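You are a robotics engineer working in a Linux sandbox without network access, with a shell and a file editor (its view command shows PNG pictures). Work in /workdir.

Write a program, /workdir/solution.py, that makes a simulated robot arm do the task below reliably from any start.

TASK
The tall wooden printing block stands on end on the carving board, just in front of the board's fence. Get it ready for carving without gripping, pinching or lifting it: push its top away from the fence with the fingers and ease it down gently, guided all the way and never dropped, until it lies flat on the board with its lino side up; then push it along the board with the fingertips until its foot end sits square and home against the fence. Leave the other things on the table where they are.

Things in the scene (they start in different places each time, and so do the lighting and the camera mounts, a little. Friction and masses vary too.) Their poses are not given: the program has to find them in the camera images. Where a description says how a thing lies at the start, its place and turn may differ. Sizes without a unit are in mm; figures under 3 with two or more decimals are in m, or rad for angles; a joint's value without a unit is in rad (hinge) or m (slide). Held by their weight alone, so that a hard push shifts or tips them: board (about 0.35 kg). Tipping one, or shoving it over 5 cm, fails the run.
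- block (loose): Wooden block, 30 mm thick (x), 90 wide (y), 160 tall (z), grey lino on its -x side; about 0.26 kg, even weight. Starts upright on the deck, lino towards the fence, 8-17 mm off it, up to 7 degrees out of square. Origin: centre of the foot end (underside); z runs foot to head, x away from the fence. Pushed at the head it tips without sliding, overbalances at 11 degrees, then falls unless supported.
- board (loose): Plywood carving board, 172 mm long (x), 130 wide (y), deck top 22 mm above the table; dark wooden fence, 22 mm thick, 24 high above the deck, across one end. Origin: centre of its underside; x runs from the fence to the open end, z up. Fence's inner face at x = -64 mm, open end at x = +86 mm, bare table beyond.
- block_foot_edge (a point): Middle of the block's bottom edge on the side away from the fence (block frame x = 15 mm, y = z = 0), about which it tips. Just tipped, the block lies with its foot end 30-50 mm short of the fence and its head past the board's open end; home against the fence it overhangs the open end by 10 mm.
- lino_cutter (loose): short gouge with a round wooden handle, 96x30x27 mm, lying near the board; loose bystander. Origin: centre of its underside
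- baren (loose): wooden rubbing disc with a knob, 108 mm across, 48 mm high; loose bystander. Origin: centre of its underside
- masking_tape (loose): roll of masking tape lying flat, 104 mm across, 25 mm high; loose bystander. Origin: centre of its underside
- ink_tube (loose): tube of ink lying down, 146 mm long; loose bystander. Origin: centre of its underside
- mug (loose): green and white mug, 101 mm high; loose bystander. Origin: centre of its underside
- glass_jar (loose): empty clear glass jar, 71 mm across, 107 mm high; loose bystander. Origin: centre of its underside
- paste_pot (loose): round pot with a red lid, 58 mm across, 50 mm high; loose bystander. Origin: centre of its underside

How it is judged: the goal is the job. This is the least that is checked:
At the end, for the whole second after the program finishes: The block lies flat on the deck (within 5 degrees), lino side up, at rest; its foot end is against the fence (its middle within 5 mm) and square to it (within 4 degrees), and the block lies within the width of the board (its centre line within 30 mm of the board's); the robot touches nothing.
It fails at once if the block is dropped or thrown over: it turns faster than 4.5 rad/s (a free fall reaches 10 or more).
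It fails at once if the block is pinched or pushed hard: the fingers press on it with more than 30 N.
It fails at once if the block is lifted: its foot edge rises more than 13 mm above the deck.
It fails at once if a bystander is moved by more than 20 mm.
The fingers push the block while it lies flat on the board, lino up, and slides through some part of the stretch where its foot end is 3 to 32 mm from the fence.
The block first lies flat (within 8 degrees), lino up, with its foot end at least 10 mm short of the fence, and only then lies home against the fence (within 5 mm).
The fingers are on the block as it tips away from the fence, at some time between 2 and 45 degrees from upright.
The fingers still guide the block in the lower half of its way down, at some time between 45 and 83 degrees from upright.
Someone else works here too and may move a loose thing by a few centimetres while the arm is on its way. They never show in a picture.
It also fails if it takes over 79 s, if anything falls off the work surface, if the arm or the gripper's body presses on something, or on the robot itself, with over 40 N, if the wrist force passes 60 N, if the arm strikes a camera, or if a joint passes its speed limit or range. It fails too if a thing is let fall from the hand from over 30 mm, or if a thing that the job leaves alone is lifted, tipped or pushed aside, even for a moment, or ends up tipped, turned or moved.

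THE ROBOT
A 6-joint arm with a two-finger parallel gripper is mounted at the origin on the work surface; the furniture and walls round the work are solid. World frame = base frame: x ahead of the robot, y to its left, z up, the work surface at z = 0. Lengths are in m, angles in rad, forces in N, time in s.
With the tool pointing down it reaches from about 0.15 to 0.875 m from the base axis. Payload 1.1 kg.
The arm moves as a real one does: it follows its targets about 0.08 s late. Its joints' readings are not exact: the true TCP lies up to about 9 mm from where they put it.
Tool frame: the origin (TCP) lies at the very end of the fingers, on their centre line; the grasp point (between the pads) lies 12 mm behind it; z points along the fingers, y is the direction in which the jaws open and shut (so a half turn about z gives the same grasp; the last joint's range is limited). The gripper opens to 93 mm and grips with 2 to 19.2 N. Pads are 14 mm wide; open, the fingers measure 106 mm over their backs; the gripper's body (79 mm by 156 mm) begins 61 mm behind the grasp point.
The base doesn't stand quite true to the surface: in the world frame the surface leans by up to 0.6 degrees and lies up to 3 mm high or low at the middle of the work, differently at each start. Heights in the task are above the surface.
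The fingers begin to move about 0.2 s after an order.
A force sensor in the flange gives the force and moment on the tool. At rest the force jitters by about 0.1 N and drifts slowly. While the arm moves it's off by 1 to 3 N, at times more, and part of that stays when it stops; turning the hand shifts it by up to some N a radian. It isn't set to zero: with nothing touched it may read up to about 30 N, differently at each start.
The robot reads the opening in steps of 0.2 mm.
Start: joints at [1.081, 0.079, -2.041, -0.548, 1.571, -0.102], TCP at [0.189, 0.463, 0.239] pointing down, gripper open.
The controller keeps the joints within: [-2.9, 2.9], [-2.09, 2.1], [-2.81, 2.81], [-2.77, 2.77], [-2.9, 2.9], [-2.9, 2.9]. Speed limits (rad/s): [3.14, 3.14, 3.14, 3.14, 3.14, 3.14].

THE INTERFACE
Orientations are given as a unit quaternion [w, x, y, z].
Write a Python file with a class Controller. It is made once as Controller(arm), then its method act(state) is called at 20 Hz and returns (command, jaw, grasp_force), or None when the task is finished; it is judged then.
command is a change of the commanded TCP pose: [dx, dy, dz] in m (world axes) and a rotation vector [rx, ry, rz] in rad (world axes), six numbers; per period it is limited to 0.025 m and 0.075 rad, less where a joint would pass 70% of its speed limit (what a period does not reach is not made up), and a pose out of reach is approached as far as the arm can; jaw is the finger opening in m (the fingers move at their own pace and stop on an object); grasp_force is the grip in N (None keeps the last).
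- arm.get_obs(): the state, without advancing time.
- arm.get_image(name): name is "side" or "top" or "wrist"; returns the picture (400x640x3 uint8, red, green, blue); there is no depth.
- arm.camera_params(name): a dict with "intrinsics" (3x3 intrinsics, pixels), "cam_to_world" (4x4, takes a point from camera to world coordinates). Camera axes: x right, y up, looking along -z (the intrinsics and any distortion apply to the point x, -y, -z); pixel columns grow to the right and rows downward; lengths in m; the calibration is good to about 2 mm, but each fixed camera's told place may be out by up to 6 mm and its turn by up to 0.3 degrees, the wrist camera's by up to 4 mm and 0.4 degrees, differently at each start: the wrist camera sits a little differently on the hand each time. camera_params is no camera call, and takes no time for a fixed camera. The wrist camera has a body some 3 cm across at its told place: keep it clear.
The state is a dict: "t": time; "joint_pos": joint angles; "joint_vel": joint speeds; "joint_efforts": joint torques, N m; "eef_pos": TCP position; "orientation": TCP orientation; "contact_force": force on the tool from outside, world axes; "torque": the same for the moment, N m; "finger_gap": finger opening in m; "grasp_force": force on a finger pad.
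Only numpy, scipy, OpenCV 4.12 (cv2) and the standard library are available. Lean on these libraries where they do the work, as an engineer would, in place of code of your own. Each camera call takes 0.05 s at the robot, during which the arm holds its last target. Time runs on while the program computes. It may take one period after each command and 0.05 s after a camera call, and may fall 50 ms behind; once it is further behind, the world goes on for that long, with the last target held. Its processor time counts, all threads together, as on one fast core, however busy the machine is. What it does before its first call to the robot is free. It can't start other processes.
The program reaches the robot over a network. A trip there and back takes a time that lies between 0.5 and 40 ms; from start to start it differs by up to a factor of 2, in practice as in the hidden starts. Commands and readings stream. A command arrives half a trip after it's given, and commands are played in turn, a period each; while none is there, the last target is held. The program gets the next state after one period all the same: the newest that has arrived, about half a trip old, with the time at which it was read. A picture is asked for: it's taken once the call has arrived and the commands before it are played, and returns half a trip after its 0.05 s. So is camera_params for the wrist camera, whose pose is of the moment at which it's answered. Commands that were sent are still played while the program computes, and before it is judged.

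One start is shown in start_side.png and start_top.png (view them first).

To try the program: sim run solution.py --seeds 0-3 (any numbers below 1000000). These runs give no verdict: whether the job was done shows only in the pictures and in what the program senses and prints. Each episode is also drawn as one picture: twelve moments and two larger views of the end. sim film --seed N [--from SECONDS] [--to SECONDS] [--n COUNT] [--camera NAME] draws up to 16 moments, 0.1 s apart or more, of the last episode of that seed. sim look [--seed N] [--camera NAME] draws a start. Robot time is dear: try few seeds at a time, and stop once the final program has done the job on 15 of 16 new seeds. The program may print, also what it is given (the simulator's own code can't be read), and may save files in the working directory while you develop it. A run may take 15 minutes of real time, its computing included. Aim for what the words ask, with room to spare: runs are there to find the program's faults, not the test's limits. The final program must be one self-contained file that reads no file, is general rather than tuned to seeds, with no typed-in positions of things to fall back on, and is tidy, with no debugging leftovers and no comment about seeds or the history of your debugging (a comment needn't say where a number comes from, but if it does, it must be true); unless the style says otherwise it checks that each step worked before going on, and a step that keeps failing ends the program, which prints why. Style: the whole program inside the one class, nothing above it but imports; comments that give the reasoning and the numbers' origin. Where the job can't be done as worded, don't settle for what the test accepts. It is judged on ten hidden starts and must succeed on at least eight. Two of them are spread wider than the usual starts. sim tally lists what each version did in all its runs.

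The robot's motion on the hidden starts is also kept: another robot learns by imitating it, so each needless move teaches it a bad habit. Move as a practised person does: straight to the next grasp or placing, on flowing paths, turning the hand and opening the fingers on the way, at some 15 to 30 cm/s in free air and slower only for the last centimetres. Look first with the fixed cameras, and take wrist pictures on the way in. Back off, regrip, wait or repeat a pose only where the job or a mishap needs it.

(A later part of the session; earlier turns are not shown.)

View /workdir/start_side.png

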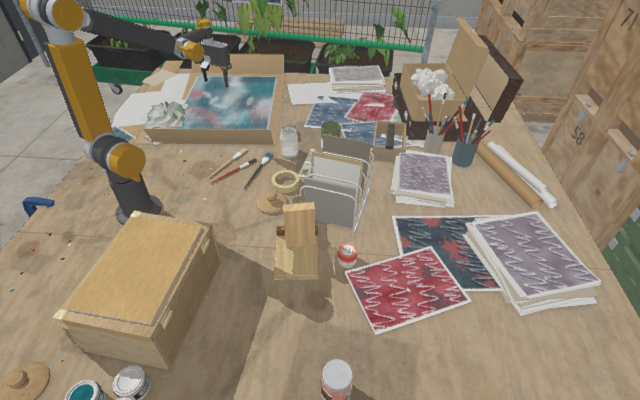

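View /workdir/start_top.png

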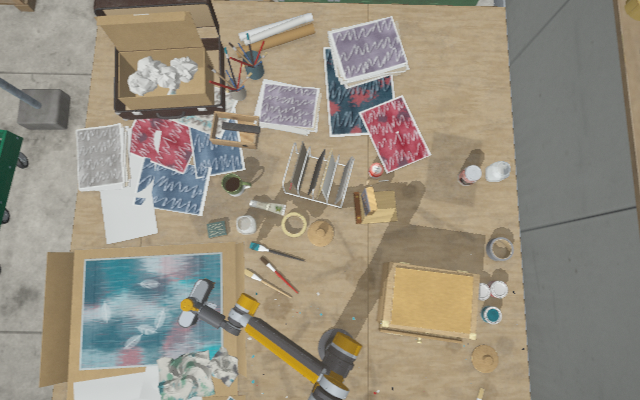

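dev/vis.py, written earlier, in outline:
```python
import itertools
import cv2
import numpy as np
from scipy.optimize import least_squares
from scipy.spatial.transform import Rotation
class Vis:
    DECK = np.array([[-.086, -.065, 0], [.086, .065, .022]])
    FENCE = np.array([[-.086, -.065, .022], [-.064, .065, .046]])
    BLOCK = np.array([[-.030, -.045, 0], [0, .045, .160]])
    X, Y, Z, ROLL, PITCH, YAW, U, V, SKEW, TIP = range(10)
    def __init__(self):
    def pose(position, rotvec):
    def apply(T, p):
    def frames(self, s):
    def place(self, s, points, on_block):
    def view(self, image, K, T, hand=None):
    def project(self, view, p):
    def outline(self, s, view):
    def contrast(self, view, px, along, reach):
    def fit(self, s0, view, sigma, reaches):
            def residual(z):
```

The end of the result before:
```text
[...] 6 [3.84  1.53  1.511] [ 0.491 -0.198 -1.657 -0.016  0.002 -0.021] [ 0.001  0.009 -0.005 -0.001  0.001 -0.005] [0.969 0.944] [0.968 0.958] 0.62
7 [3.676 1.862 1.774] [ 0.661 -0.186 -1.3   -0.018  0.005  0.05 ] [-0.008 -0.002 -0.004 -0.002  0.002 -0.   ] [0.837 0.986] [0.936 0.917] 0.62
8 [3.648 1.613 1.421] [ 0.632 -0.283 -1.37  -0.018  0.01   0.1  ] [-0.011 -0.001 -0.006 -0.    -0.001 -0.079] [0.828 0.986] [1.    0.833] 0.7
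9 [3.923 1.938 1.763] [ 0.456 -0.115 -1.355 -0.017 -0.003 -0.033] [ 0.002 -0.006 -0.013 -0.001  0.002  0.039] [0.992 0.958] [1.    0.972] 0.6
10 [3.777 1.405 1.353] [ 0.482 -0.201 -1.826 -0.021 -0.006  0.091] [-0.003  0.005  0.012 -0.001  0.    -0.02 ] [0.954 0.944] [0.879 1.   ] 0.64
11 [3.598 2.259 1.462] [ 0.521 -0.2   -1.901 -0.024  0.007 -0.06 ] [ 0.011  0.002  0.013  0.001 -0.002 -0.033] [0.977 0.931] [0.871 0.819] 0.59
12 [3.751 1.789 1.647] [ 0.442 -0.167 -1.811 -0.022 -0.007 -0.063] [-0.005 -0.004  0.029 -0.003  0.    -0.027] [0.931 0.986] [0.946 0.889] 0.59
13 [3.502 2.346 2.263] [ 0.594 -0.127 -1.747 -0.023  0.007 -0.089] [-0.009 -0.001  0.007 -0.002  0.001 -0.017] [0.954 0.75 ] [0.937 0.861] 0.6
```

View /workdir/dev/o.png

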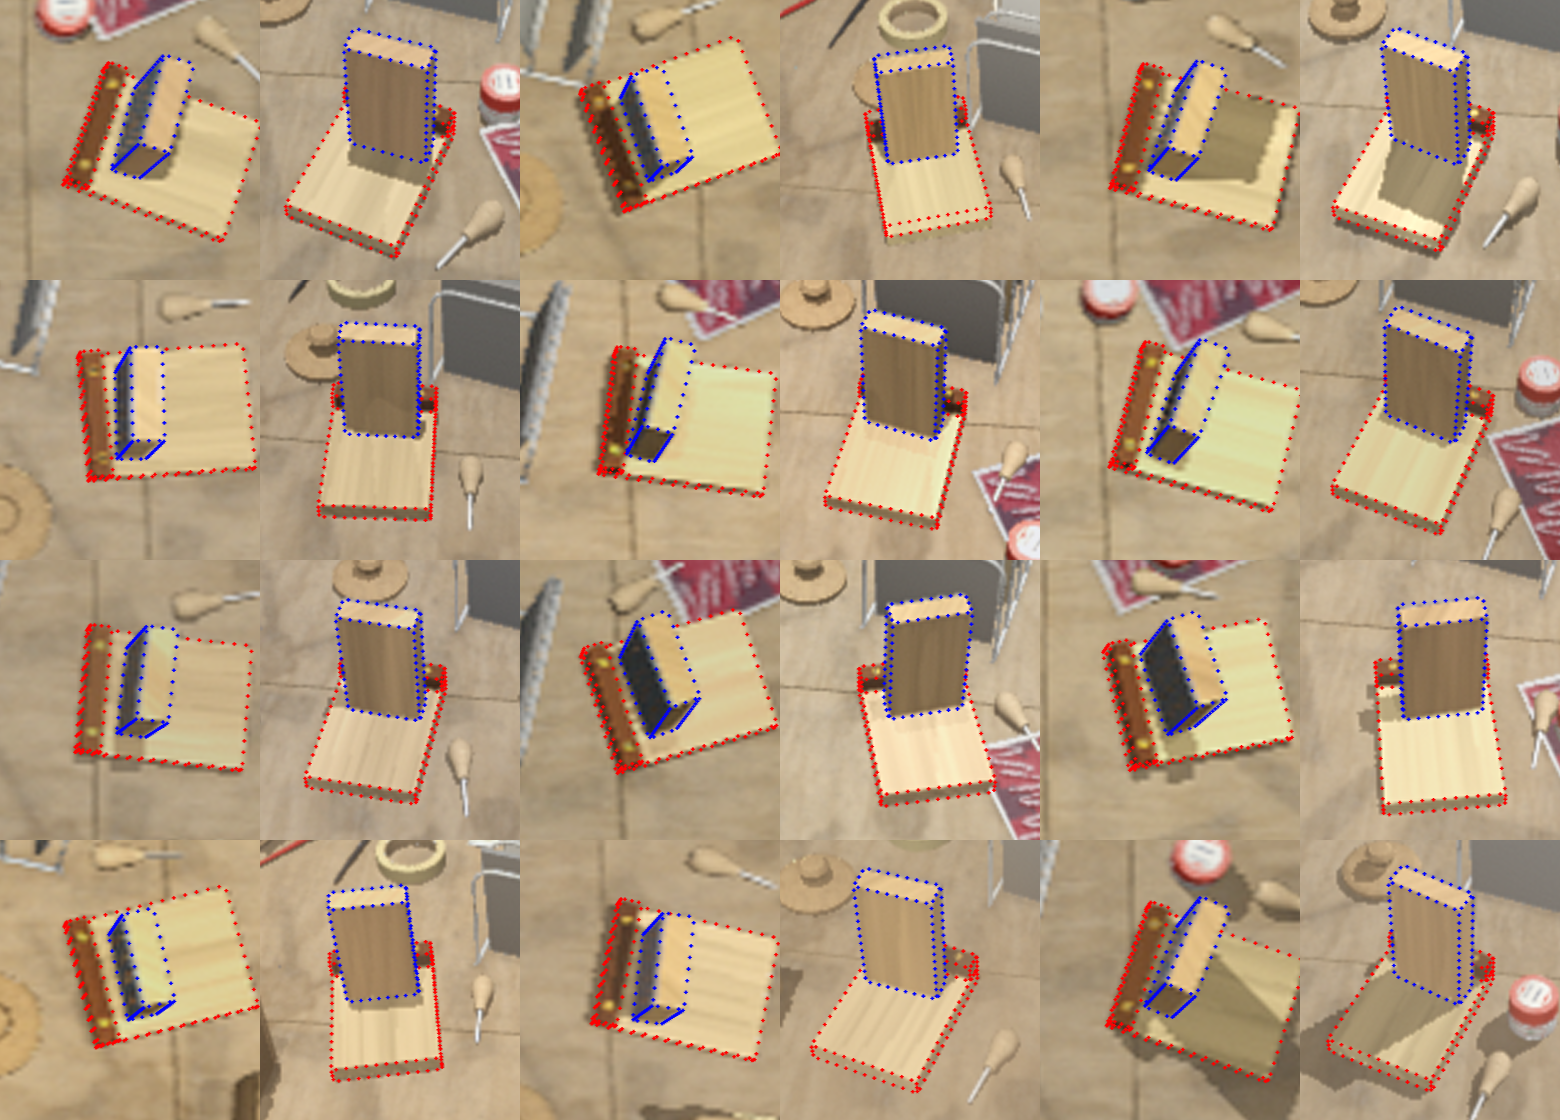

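```bash
cd /workdir; cat > dev/proto.py <<'E'
from scipy.interpolate import PchipInterpolator
import pickle, time
class Controller(Vis):
    def __init__(self, arm):
        super().__init__(); self.arm=arm; self.log=[]; self.pics=[]; self.gen=None; self.jaw=.093
    def act(self, st):
        self.st=st
        if self.gen is None:
            self.cmd=self.tool(st); self.gen=self.job()
        r=next(self.gen,None)
        self.log.append((st,self.cmd.copy(),self.jaw))
        if r is None: pickle.dump((self.log,self.pics),open('/workdir/dev/data/p_%d.pkl'%int(time.time()*1000),'wb'))
        return r
    def tool(self,st):
        return self.pose(st['eef_pos'],Rotation.from_quat(st['orientation'],scalar_first=True).as_rotvec())
    def step(self,T,jaw):
        d=np.r_[T[:3,3]-self.cmd[:3,3],Rotation.from_matrix(T[:3,:3]@self.cmd[:3,:3].T).as_rotvec()]
        self.cmd=T; self.jaw=jaw
        return d,jaw,10.
    def glide(self,T,jaw,dur,hook=None):
        A=self.cmd.copy(); j0=self.jaw; rv=Rotation.from_matrix(T[:3,:3]@A[:3,:3].T).as_rotvec(); n=int(dur*20)
        for i in range(1,n+1):
            u=.5-.5*np.cos(np.pi*i/n); P=self.pose(0,rv*u)@A; P[:3,3]=A[:3,3]+u*(T[:3,3]-A[:3,3])
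            yield self.step(P,j0+u*(jaw-j0))
            if hook and i in hook: self.snap('mv')
    def snap(self,tag):
        st0=self.st; im=self.arm.get_image('wrist'); st=self.arm.get_obs()
        self.pics.append(dict(tag=tag,im=im,st0=st0,st=st,K=self.K,mount=self.mount,s=self.s.copy(),cmd=self.cmd.copy()))
        T=self.tool(st); g=st['finger_gap']/2
        hand=[(T,np.array([[-.012,g-.004,-.08],[.012,g+.014,.004]])),(T,np.array([[-.012,-g-.014,-.08],[.012,-g+.004,.004]])),(T,np.array([[-.04,-.08,-.1],[.04,.08,-.068]]))]
        return self.view(im,self.K,T@self.mount,hand)
    def cradle(self,s,tip):
        k=tip/(np.pi/2); the=np.radians(42); th=the*(1-(1-k)**(np.pi/2/the)); b=tip-th
        d=.022-.009*k; gap=.03/np.cos(b)+d*np.tan(b)+.007+.007*k*k
        q=s.copy(); q[self.TIP]=tip; q[self.SKEW]*=np.interp(k,[.45,.9],[1,0])
        head=self.frames(q)[1]@self.pose([0,0,.16],[0,-b,0])
        T=head@np.array([[0,1,0,-gap/2+.0035*max(0,1-3*k)],[1,0,0,0],[0,0,-1,-d],[0,0,0,1.]])
        return T,gap
    def job(self):
        import sys; a=self.arm
        p=a.camera_params('wrist'); self.K=p['intrinsics']; self.mount=np.linalg.inv(self.cmd)@p['cam_to_world']
        im=a.get_image('top'); p=a.camera_params('top'); v=self.view(im,p['intrinsics'],p['cam_to_world'])
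        x,y,yaw,_=fence(im,p)[0][0]; yaw-=np.pi
        s=np.array([x+.075*np.cos(yaw),y+.075*np.sin(yaw),0,0,0,yaw,-.021,0,0,0])
        s,q=self.fit(s,v,np.array([.01,.01,0,0,0,.1,.005,.01,.1,0]),(3,2,1.5)); self.s=s
        np.set_printoptions(precision=4,suppress=True,linewidth=200); print(s,q)
        T,g=self.cradle(s,0); T[2,3]+=.08
        yield from self.glide(T,.07,3.,(36,42,48))
        for i in range(6): yield self.step(T,.07)
        v=self.snap('hover'); sig=np.array([.01,.01,.008,.012,.012,.03,.005,.005,.05,0])
        s,q=self.fit(s,v,sig,(16,8,4,2)); print(s,q); self.s=s
        T,g=self.cradle(s,0)
        yield from self.glide(T,.06,1.,(10,))
        for i in range(6): yield self.step(T,.06)
        v=self.snap('straddle'); s,q=self.fit(s,v,sig/2,(6,3,2)); print(s,q); self.s=s
        T,g=self.cradle(s,0)
        yield from self.glide(T,g,.6)
        f=PchipInterpolator([-1,0,1.3,2.7,3.7,4],np.radians([0,0,17,75,90,90]))
        for i in range(1,75):
            T,_=self.cradle(s,f(i*.05)); _,g=self.cradle(s,f(i*.05+.1))
            yield self.step(T,g)
            if i in (34,50): self.s=s.copy(); self.s[9]=f(i*.05); self.snap('tip')
        s[9]=np.pi/2; s[8]=0; self.s=s
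        for i in range(4): yield self.step(T,g)
        self.snap('down')
        B=self.frames(s)[0]; T=T.copy(); T[:3,3]+=B[:3,0]*.062
        yield from self.glide(T,g,1.)
        self.snap('back0')
        yield from self.glide(T,0,1.)
        for i in range(6): yield self.step(T,0)
        v=self.snap('back'); s,q=self.fit(s,v,sig,(10,6,3,2)); print(s,q); self.s=s
        B=self.frames(s)[0]
        def at(u,z=.033):
            P=T.copy(); P[:3,3]=self.apply(B,np.array([u+.16+.0044,s[7]+.16*s[8],z])); return P
        yield from self.glide(at(s[6]+.006),0,.6)
        yield from self.glide(at(-.052),0,1.5)
        self.s=s.copy(); self.s[6]=-.052; self.snap('mid')
        yield from self.glide(at(-.066),0,1.2)
        for i in range(6): yield self.step(self.cmd,0)
        self.s[6]=-.064; self.snap('home')
        yield from self.glide(at(-.04,.07),0,.8)
        for i in range(6): yield self.step(self.cmd,0)
        self.snap('end')
E
(cat dev/vis.py; sed -n '/^def proj/,/^if __name/p' dev/c0.py | sed '$d'; cat dev/proto.py) > dev/run.py; sim run dev/run.py --seeds 0; ls dev/data pics
```

```text
seed 0: ran (18.56 s, 0.14 s of it while the program computed)
  peaks (forces smoothed over 0.04 s; joint_speed as a share of its limit): {'wrist_N': 6.25, 'joint_speed': 0.33}
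  printed:
    [ 0.5942 -0.2659  0.      0.      0.     -1.9215 -0.0182  0.0099  0.041   0.    ] [0.9767 0.9167]
    [ 0.5835 -0.2639 -0.0102  0.0042  0.0166 -1.8999 -0.0183  0.0096  0.0637  0.    ] [0.9787 0.875 ]
    [ 0.5836 -0.2646 -0.01    0.0051  0.0247 -1.9016 -0.0188  0.0094  0.0754  0.    ] [0.9494 0.6667]
    [ 0.5876 -0.2549 -0.0147 -0.0016  0.0046 -1.8983 -0.017   0.008  -0.0151  1.5708] [0.8143 0.6809]
seed 0 drawn, picture: /workdir/pics/film_15_0.png
1 run
dev/data:
p_1799216177681.pkl
start0.pkl
start1.pkl
start10.pkl
start11.pkl
start12.pkl
start13.pkl
start2.pkl
start3.pkl
start4.pkl
start5.pkl
start6.pkl
start7.pkl
start8.pkl
start9.pkl

pics:
film_15_0.png
look_1.png
look_2.png
look_3.png
look_4.png
look_5.png
```

View /workdir/pics/film_15_0.png

```bash
cd /workdir/dev; mv data/p_*.pkl data/proto0.pkl; cat > t2.py <<'E'
import pickle,sys
from vis import *
np.set_printoptions(precision=4,suppress=True,linewidth=200)
V=Vis(); log,pics=pickle.load(open(sys.argv[1],'rb')); ims=[]
tool=lambda st:V.pose(st['eef_pos'],Rotation.from_quat(st['orientation'],scalar_first=True).as_rotvec())
for p in pics:
    T=tool(p['st']); g=p['st']['finger_gap']/2
    hand=[(T,np.array([[-.012,g-.004,-.08],[.012,g+.014,.004]])),(T,np.array([[-.012,-g-.014,-.08],[.012,-g+.004,.004]])),(T,np.array([[-.04,-.08,-.1],[.04,.08,-.068]]))]
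    v=V.view(p['im'],p['K'],T@p['mount'],hand)
    s,q=V.fit(p['s'],v,np.array([.01,.01,.008,.012,.012,.03,.005,.005,.05,.05*(p['tag']=='tip')]),(16,8,4,2))
    print(p['tag'],round(p['st0']['t'],3),round(p['st']['t'],3),s,q)
    im,_=V.draw(p['im'],v,s,1); cv2.putText(im,p['tag'],(5,20),0,.7,(0,255,255),2); ims.append(im)
while len(ims)%3: ims.append(0*im)
cv2.imwrite('o.png',np.vstack([np.hstack(ims[k:k+3]) for k in range(0,len(ims),3)]))
f0=log[0][0]['contact_force']
for st,c,j in log[::4]:
    T=tool(st); print('%.2f'%st['t'],(st['eef_pos']*1000).round(1),((st['eef_pos']-c[:3,3])*1000).round(1),(st['contact_force']-f0).round(2),'%.1f %.1f'%(j*1000,st['finger_gap']*1000),round(st['grasp_force'],2))
E
python3 t2.py data/proto0.pkl
```

View /workdir/dev/o.png

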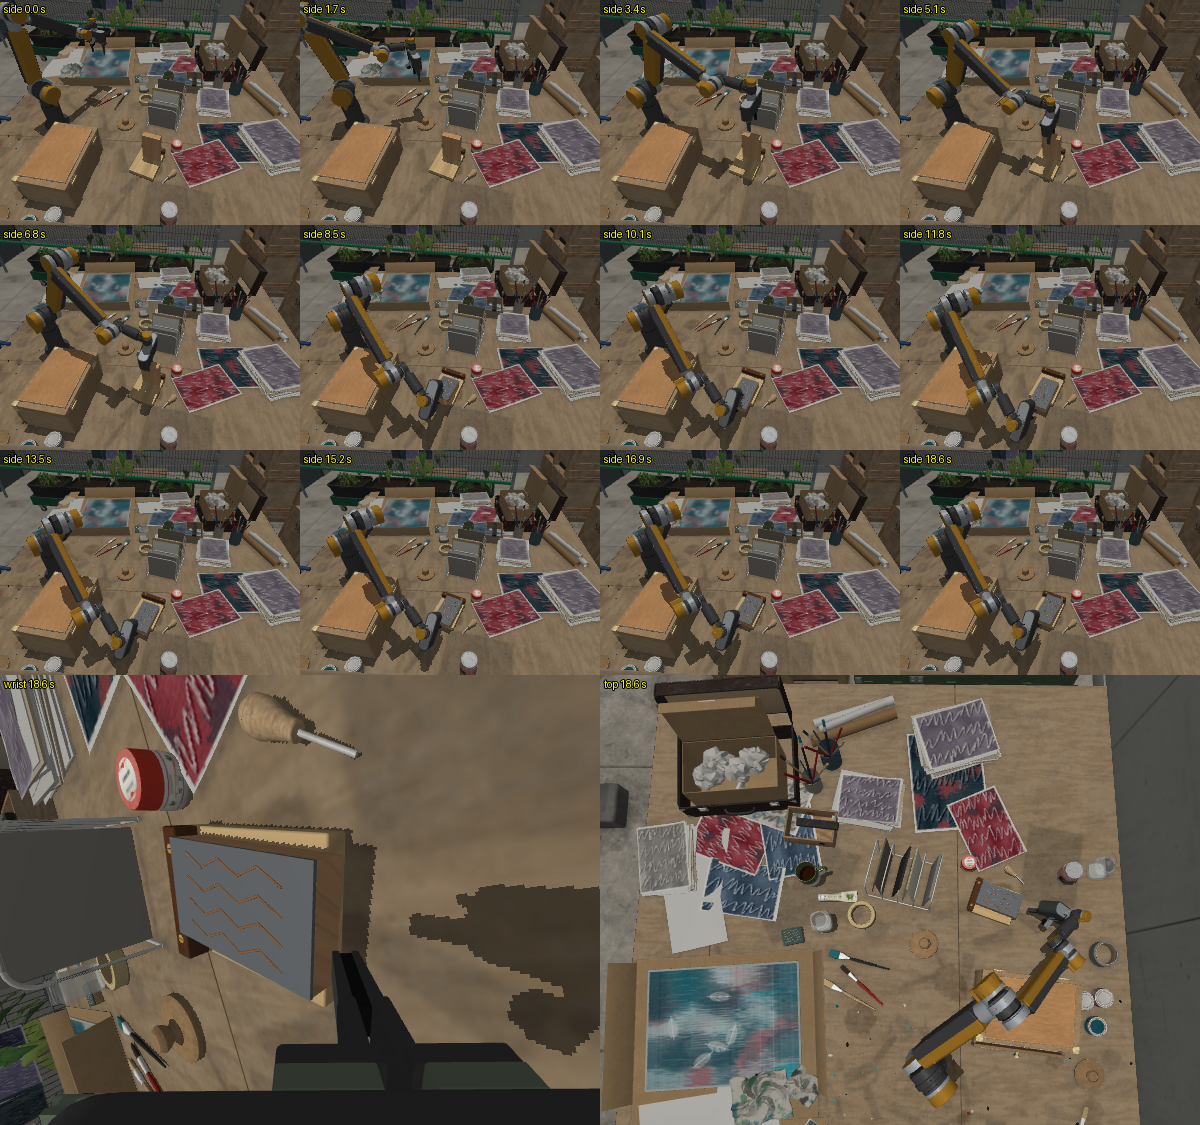

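```text
mv 2.017 2.083 [ 0.5884 -0.2723  0.0028 -0.0241  0.0107 -1.9307 -0.023   0.0153  0.0526  0.    ] [0.6034 0.625 ]
mv 2.383 2.45 [ 0.5882 -0.284  -0.0117  0.0128  0.0112 -1.926  -0.0185  0.0098  0.0609  0.    ] [0.9052 0.9857]
mv 2.75 2.817 [ 0.5884 -0.2768 -0.011   0.0157  0.0137 -1.9246 -0.0186  0.0092  0.054   0.    ] [0.9694 1.    ]
hover 3.717 3.783 [ 0.5835 -0.2639 -0.0102  0.0042  0.0166 -1.8999 -0.0183  0.0096  0.0637  0.    ] [0.9787 0.875 ]
mv 4.283 4.35 [ 0.5822 -0.2637 -0.0166  0.011   0.0181 -1.8984 -0.0185  0.0095  0.0688  0.    ] [0.9643 0.7885]
straddle 5.15 5.217 [ 0.5836 -0.2645 -0.0097  0.0064  0.0223 -1.9011 -0.0188  0.0096  0.0753  0.    ] [0.962  0.6889]
tip 7.517 7.583 [ 0.5836 -0.2651 -0.0087  0.0097  0.0404 -1.8918 -0.0186  0.0074 -0.0098  0.5322] [0.716 0.75 ]
tip 8.383 8.45 [ 0.5851 -0.2603 -0.0113  0.0068  0.0215 -1.9017 -0.0195  0.0104  0.0817  1.247 ] [0.8143 0.5   ]
down 9.85 9.917 [ 0.5849 -0.2653 -0.0047  0.0093  0.01   -1.8965 -0.0208  0.0092 -0.0093  1.5708] [0.7385 0.6047]
back0 10.917 10.983 [ 0.5845 -0.2671 -0.0039  0.0142  0.0071 -1.892  -0.0218  0.009  -0.0161  1.5708] [0.8676 0.6087]
back 12.283 12.35 [ 0.5845 -0.2667 -0.0038  0.0121  0.0076 -1.8941 -0.0216  0.009  -0.0118  1.5708] [0.8676 0.6087]
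mid 14.45 14.517 [ 0.5868 -0.2614 -0.0091  0.0015 -0.0286 -1.9011 -0.0593  0.0127 -0.0251  1.5708] [0.7759 0.7111]
home 16.017 16.083 [ 0.5892 -0.2538 -0.0066 -0.0086 -0.0143 -1.8932 -0.0602  0.0127 -0.0269  1.5708] [0.7903 0.7556]
end 17.183 17.25 [ 0.5893 -0.2501 -0.0073  0.0114 -0.0101 -1.9057 -0.0599  0.0125 -0.0279  1.5708] [0.8923 0.6471]
0.00 [189.  462.7 238.1] [-0.3  0.5 -0. ] [0. 0. 0.] 93.0 93.1 0.0
0.42 [190.4 461.1 238.4] [-5.8 10.3  0.3] [-1.02  0.3  -0.22] 92.6 93.1 0.0
0.62 [200.3 444.5 238.4] [-11.9  19.9   0.2] [-1.05  0.86 -0.65] 91.7 92.9 0.0
0.82 [219.  413.6 238.7] [-17.3  29.    0.4] [-1.7   0.48  0.78] 90.4 92.1 0.0
1.02 [245.8 370.2 239.2] [-22.1  37.3   0.7] [ 2.6   0.36 -0.47] 88.7 91.1 0.0
1.22 [279.1 315.3 239.5] [-26.   43.8   0.9] [ 3.99  0.32 -1.78] 86.7 89.6 0.0
1.42 [317.9 251.5 239.9] [-28.7  48.4   1.1] [ 2.02 -0.91 -2.13] 84.5 87.6 0.0
1.62 [359.5 181.3 240. ] [-31.   50.5   1. ] [ 3.46 -0.53  1.23] 82.1 85.5 0.0
1.82 [403.2 108.3 240.5] [-31.7  50.7   1.3] [ 4.59 -2.23 -1.77] 79.7 83.1 0.0
2.02 [447.2  35.6 240.7] [-30.6  48.7   1.3] [ 5.74 -4.31  0.1 ] 77.4 80.8 0.0
2.28 [489.5 -32.5 241.8] [-28.   45.8   2.2] [ 7.97 -2.68  0.81] 75.2 78.0 0.0
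2.55 [528.7 -99.3 239.9] [-23.3  36.    0.2] [ 5.18 -4.68 -0.92] 73.4 75.5 0.0
2.75 [ 560.4 -149.5  241.6] [-19.6  31.8   1.7] [ 7.57 -6.06 -1.84] 71.9 74.1 0.0
3.02 [ 586.3 -191.4  242.1] [-13.9  23.3   2.1] [  5.83 -10.77   1.62] 70.8 72.3 0.0
3.22 [ 603.8 -220.9  241.2] [-7.9 12.6  1.2] [ 6.33 -9.85  0.87] 70.1 71.1 0.0
3.42 [ 612.9 -235.6  240.9] [-1.4  2.3  0.9] [ 5.75 -9.17 -0.14] 70.0 70.4 0.0
3.62 [ 614.2 -237.4  240.7] [-0.1  0.5  0.7] [ 5.74 -8.31 -0.4 ] 70.0 70.0 0.0
3.88 [ 614.3 -237.5  240.5] [0.5 0.3 5.4] [ 6.27 -8.94 -0.31] 69.5 70.0 0.0
4.08 [ 614.1 -237.5  231.9] [ 2.3 -0.2 16.5] [  7.05 -10.01   0.31] 67.3 69.8 0.0
4.28 [ 611.1 -237.   207.5] [ 2.2 -0.2 19.7] [ 6.49 -8.86 -0.27] 64.2 68.4 0.0
4.55 [ 608.7 -236.6  180.8] [ 2.3 -0.4 17.9] [ 7.61 -7.48 -0.94] 61.5 65.1 0.0
4.75 [ 605.6 -235.8  157. ] [0.5 0.2 6.8] [ 6.3  -9.99 -0.09] 60.1 62.5 0.0
4.95 [ 605.  -235.7  149.6] [-0.   0.2  0. ] [ 6.7  -8.16 -0.86] 60.0 60.6 0.0
5.15 [ 605.1 -235.8  149.7] [0.  0.2 0.1] [ 6.13 -8.64 -0.6 ] 59.6 60.0 0.0
5.42 [ 605.  -235.8  149.7] [-0.5  0.2  0.1] [ 6.24 -8.56 -0.49] 51.5 60.0 0.0
5.62 [ 605.5 -236.3  150.4] [-0.7 -0.1  0.8] [ 5.94 -8.38  0.  ] 40.4 55.9 0.0
5.82 [ 606.  -236.8  150.2] [-0.3 -0.5  0.5] [ 6.74 -8.27 -0.49] 37.0 44.9 0.0
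6.02 [ 606.4 -236.2  150.1] [0.5 2.  0.2] [ 6.42 -7.65 -0.47] 37.0 37.6 0.0
6.22 [ 606.  -238.2  150.6] [1.2 4.  0.1] [ 6.82 -9.77 -0.24] 37.0 37.0 0.0
6.42 [ 604.5 -243.4  151. ] [1.2 4.7 0. ] [ 5.32 -7.93 -1.02] 37.2 37.0 0.1
6.62 [ 602.8 -250.1  151.6] [1.4 5.2 0.3] [ 6.24 -7.38 -0.23] 37.3 37.0 0.07
6.82 [ 600.8 -257.8  151.7] [1.6 5.8 0.7] [ 6.73 -8.44 -0.75] 37.6 37.2 0.03
7.02 [ 598.6 -266.3  151.2] [1.7 6.1 1.2] [ 6.53 -8.47 -0.13] 38.0 37.4 0.0
7.22 [ 596.2 -275.1  150. ] [2.2 8.2 2. ] [ 6.37 -7.16 -0.31] 38.9 37.8 0.05
7.42 [ 592.9 -287.6  147.2] [ 3.4 12.3  4.6] [ 5.23 -8.07  0.21] 40.4 38.4 0.14
7.68 [ 587.5 -306.8  139.6] [ 3.5 13.1  7.6] [ 5.75 -7.31  0.69] 42.8 40.2 0.2
7.88 [ 582.6 -325.5  128.5] [ 5.2 13.2 12.1] [ 6.58 -7.76  1.2 ] 46.2 41.7 0.31
8.08 [ 575.3 -343.5  111.3] [ 4.6  9.8 13.6] [ 7.01 -7.8   0.29] 50.4 44.7 0.38
8.28 [ 568.9 -356.5   91.8] [ 3.4  5.9 12.8] [ 7.29 -8.67 -0.55] 54.9 48.4 0.44
8.55 [ 564.  -364.    73.1] [1.8 2.8 8.8] [ 6.5  -8.49  0.03] 58.6 54.3 0.44
8.75 [ 562.3 -367.7   62.1] [1.9 0.7 8. ] [ 7.69 -8.68 -0.35] 62.2 57.0 0.49
8.95 [ 560.3 -368.7   51.8] [1.1 0.2 7.4] [  4.75 -10.29  -0.45] 66.2 60.6 0.5
9.15 [ 559.3 -368.8   42.1] [ 0.3 -0.1  6.1] [ 7.14 -8.96  0.06] 69.9 64.5 0.51
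9.35 [ 559.1 -368.4   34.3] [-0.  -0.4  4.3] [ 7.69 -9.19 -0.71] 72.6 68.4 0.53
9.55 [ 559.3 -368.2   29.6] [ 0.1 -0.8  2.5] [ 6.67 -9.25  0.81] 73.3 71.5 0.0
9.75 [ 559.  -368.    27.6] [-0.2 -0.5  0.6] [  6.29 -10.09   1.  ] 73.3 73.1 0.0
10.02 [ 559.3 -367.6   27.6] [1.2 3.  0.6] [  5.94 -10.1    1.67] 73.3 73.3 0.0
10.22 [ 557.5 -372.    27. ] [ 3.8 11.5 -0.1] [ 5.88 -8.71  0.56] 73.3 73.3 0.0
10.42 [ 552.1 -388.3   27.4] [ 4.5 13.1  0.3] [ 6.52 -8.44  1.59] 73.3 73.3 0.0
10.62 [ 545.7 -406.9   27.4] [ 3.6 10.6  0.3] [ 6.92 -9.65  1.02] 73.3 73.3 0.0
10.82 [ 540.7 -421.2   27.5] [1.5 4.6 0.3] [  6.2  -10.03   1.13] 73.3 73.3 0.0
11.08 [ 539.1 -426.    27.5] [-0.   0.1  0.3] [ 6.87 -9.03 -0.21] 69.3 73.3 0.0
11.28 [ 539.  -426.    27.5] [-0.   0.1  0.3] [ 6.65 -9.02 -0.13] 53.3 72.1 0.0
11.48 [ 539.  -426.    27.5] [-0.   0.1  0.3] [ 6.45 -8.72 -0.19] 30.9 61.5 0.0
11.68 [ 539.  -426.    27.5] [-0.   0.1  0.3] [ 6.66 -8.63  0.22] 10.7 41.6 0.0
11.88 [ 539.  -426.    27.5] [-0.   0.1  0.3] [ 6.38 -8.88 -0.02] 0.5 19.4 0.0
12.08 [ 539.  -426.    27.5] [-0.   0.1  0.3] [ 6.48 -8.98  0.14] 0.0 3.7 0.0
12.28 [ 539.  -426.    27.5] [-0.1 -0.3  0.4] [ 6.66 -8.97 -0.08] 0.0 0.4 0.0
12.55 [ 539.5 -424.8   26.6] [-1.3 -7.7  2.6] [ 6.67 -8.63  1.56] 0.0 0.4 0.0
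12.75 [ 541.4 -413.2   22.4] [-1.5 -7.7  2.5] [ 5.44 -9.23  1.98] 0.0 0.4 0.0
12.95 [ 543.6 -402.8   19.4] [-0.1 -0.9  0.7] [ 6.53 -9.88  1.18] 0.0 0.4 0.0
13.15 [ 543.8 -401.9   19.2] [-0.8 -2.5  0.5] [  6.79 -11.39   0.87] 0.0 0.4 0.89
13.35 [ 544.8 -398.4   19.3] [-1.5 -4.5  0.6] [  5.72 -11.36   1.72] 0.0 0.4 1.03
13.55 [ 547.2 -391.9   19.3] [-1.7 -5.4  0.6] [  5.56 -10.73   1.22] 0.0 0.4 1.13
13.75 [ 549.9 -384.1   19.3] [-1.7 -5.6  0.7] [  5.93 -11.28   1.96] 0.0 0.4 1.27
13.95 [ 552.7 -376.1   19.4] [-1.4 -5.   0.8] [  3.71 -11.77   2.81] 0.0 0.4 1.43
14.15 [ 555.  -369.3   19.4] [-0.9 -3.6  0.8] [  5.15 -11.16   2.82] 0.0 0.4 1.62
14.35 [ 556.5 -364.8   19.4] [-0.2 -1.6  0.8] [  5.52 -12.57   3.14] 0.0 0.4 1.72
14.62 [ 557.  -363.1   19.2] [-0.  -0.5  0.6] [  5.39 -13.11   3.52] 0.0 0.4 1.79
14.82 [ 557.2 -362.1   19. ] [-0.5 -1.6  0.5] [  5.2  -12.85   3.5 ] 0.0 0.4 1.77
15.02 [ 557.9 -360.1   19. ] [-0.9 -2.8  0.5] [  4.57 -14.82   2.41] 0.0 0.4 2.77
15.22 [ 558.8 -357.2   19.1] [-1.1 -3.2  0.5] [  4.83 -15.     3.15] 0.0 0.4 2.87
15.42 [ 560.  -353.9   19.1] [-0.9 -2.7  0.5] [  3.95 -15.18   3.21] 0.0 0.4 2.88
15.62 [ 560.8 -351.5   19.1] [-0.5 -1.6  0.6] [  5.88 -15.17   3.52] 0.0 0.4 2.89
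15.82 [ 561.1 -350.7   19.1] [-0.3 -0.9  0.6] [  5.37 -14.6    3.07] 0.0 0.4 2.9
16.02 [ 561.1 -350.7   19.1] [-0.2 -0.6  0.2] [  5.35 -14.33   2.86] 0.0 0.4 2.89
16.28 [ 560.4 -349.7   19.4] [ 0.8  5.6 -7.4] [  6.28 -11.42  -1.08] 0.0 0.4 1.14
16.48 [ 559.2 -354.7   30. ] [  2.7   9.9 -10.7] [ 7.16 -8.58 -0.22] 0.0 0.4 0.0
16.68 [ 556.  -366.4   45.5] [ 2.1  5.9 -7. ] [ 5.3  -8.7   0.81] 0.0 0.4 0.0
16.88 [ 553.6 -373.5   55.2] [ 0.5  0.9 -0.5] [ 7.68 -9.66  1.51] 0.0 0.4 0.0
17.08 [ 553.2 -374.3   56.2] [0.  0.1 0.6] [ 6.82 -9.37  1.  ] 0.0 0.4 0.0
```

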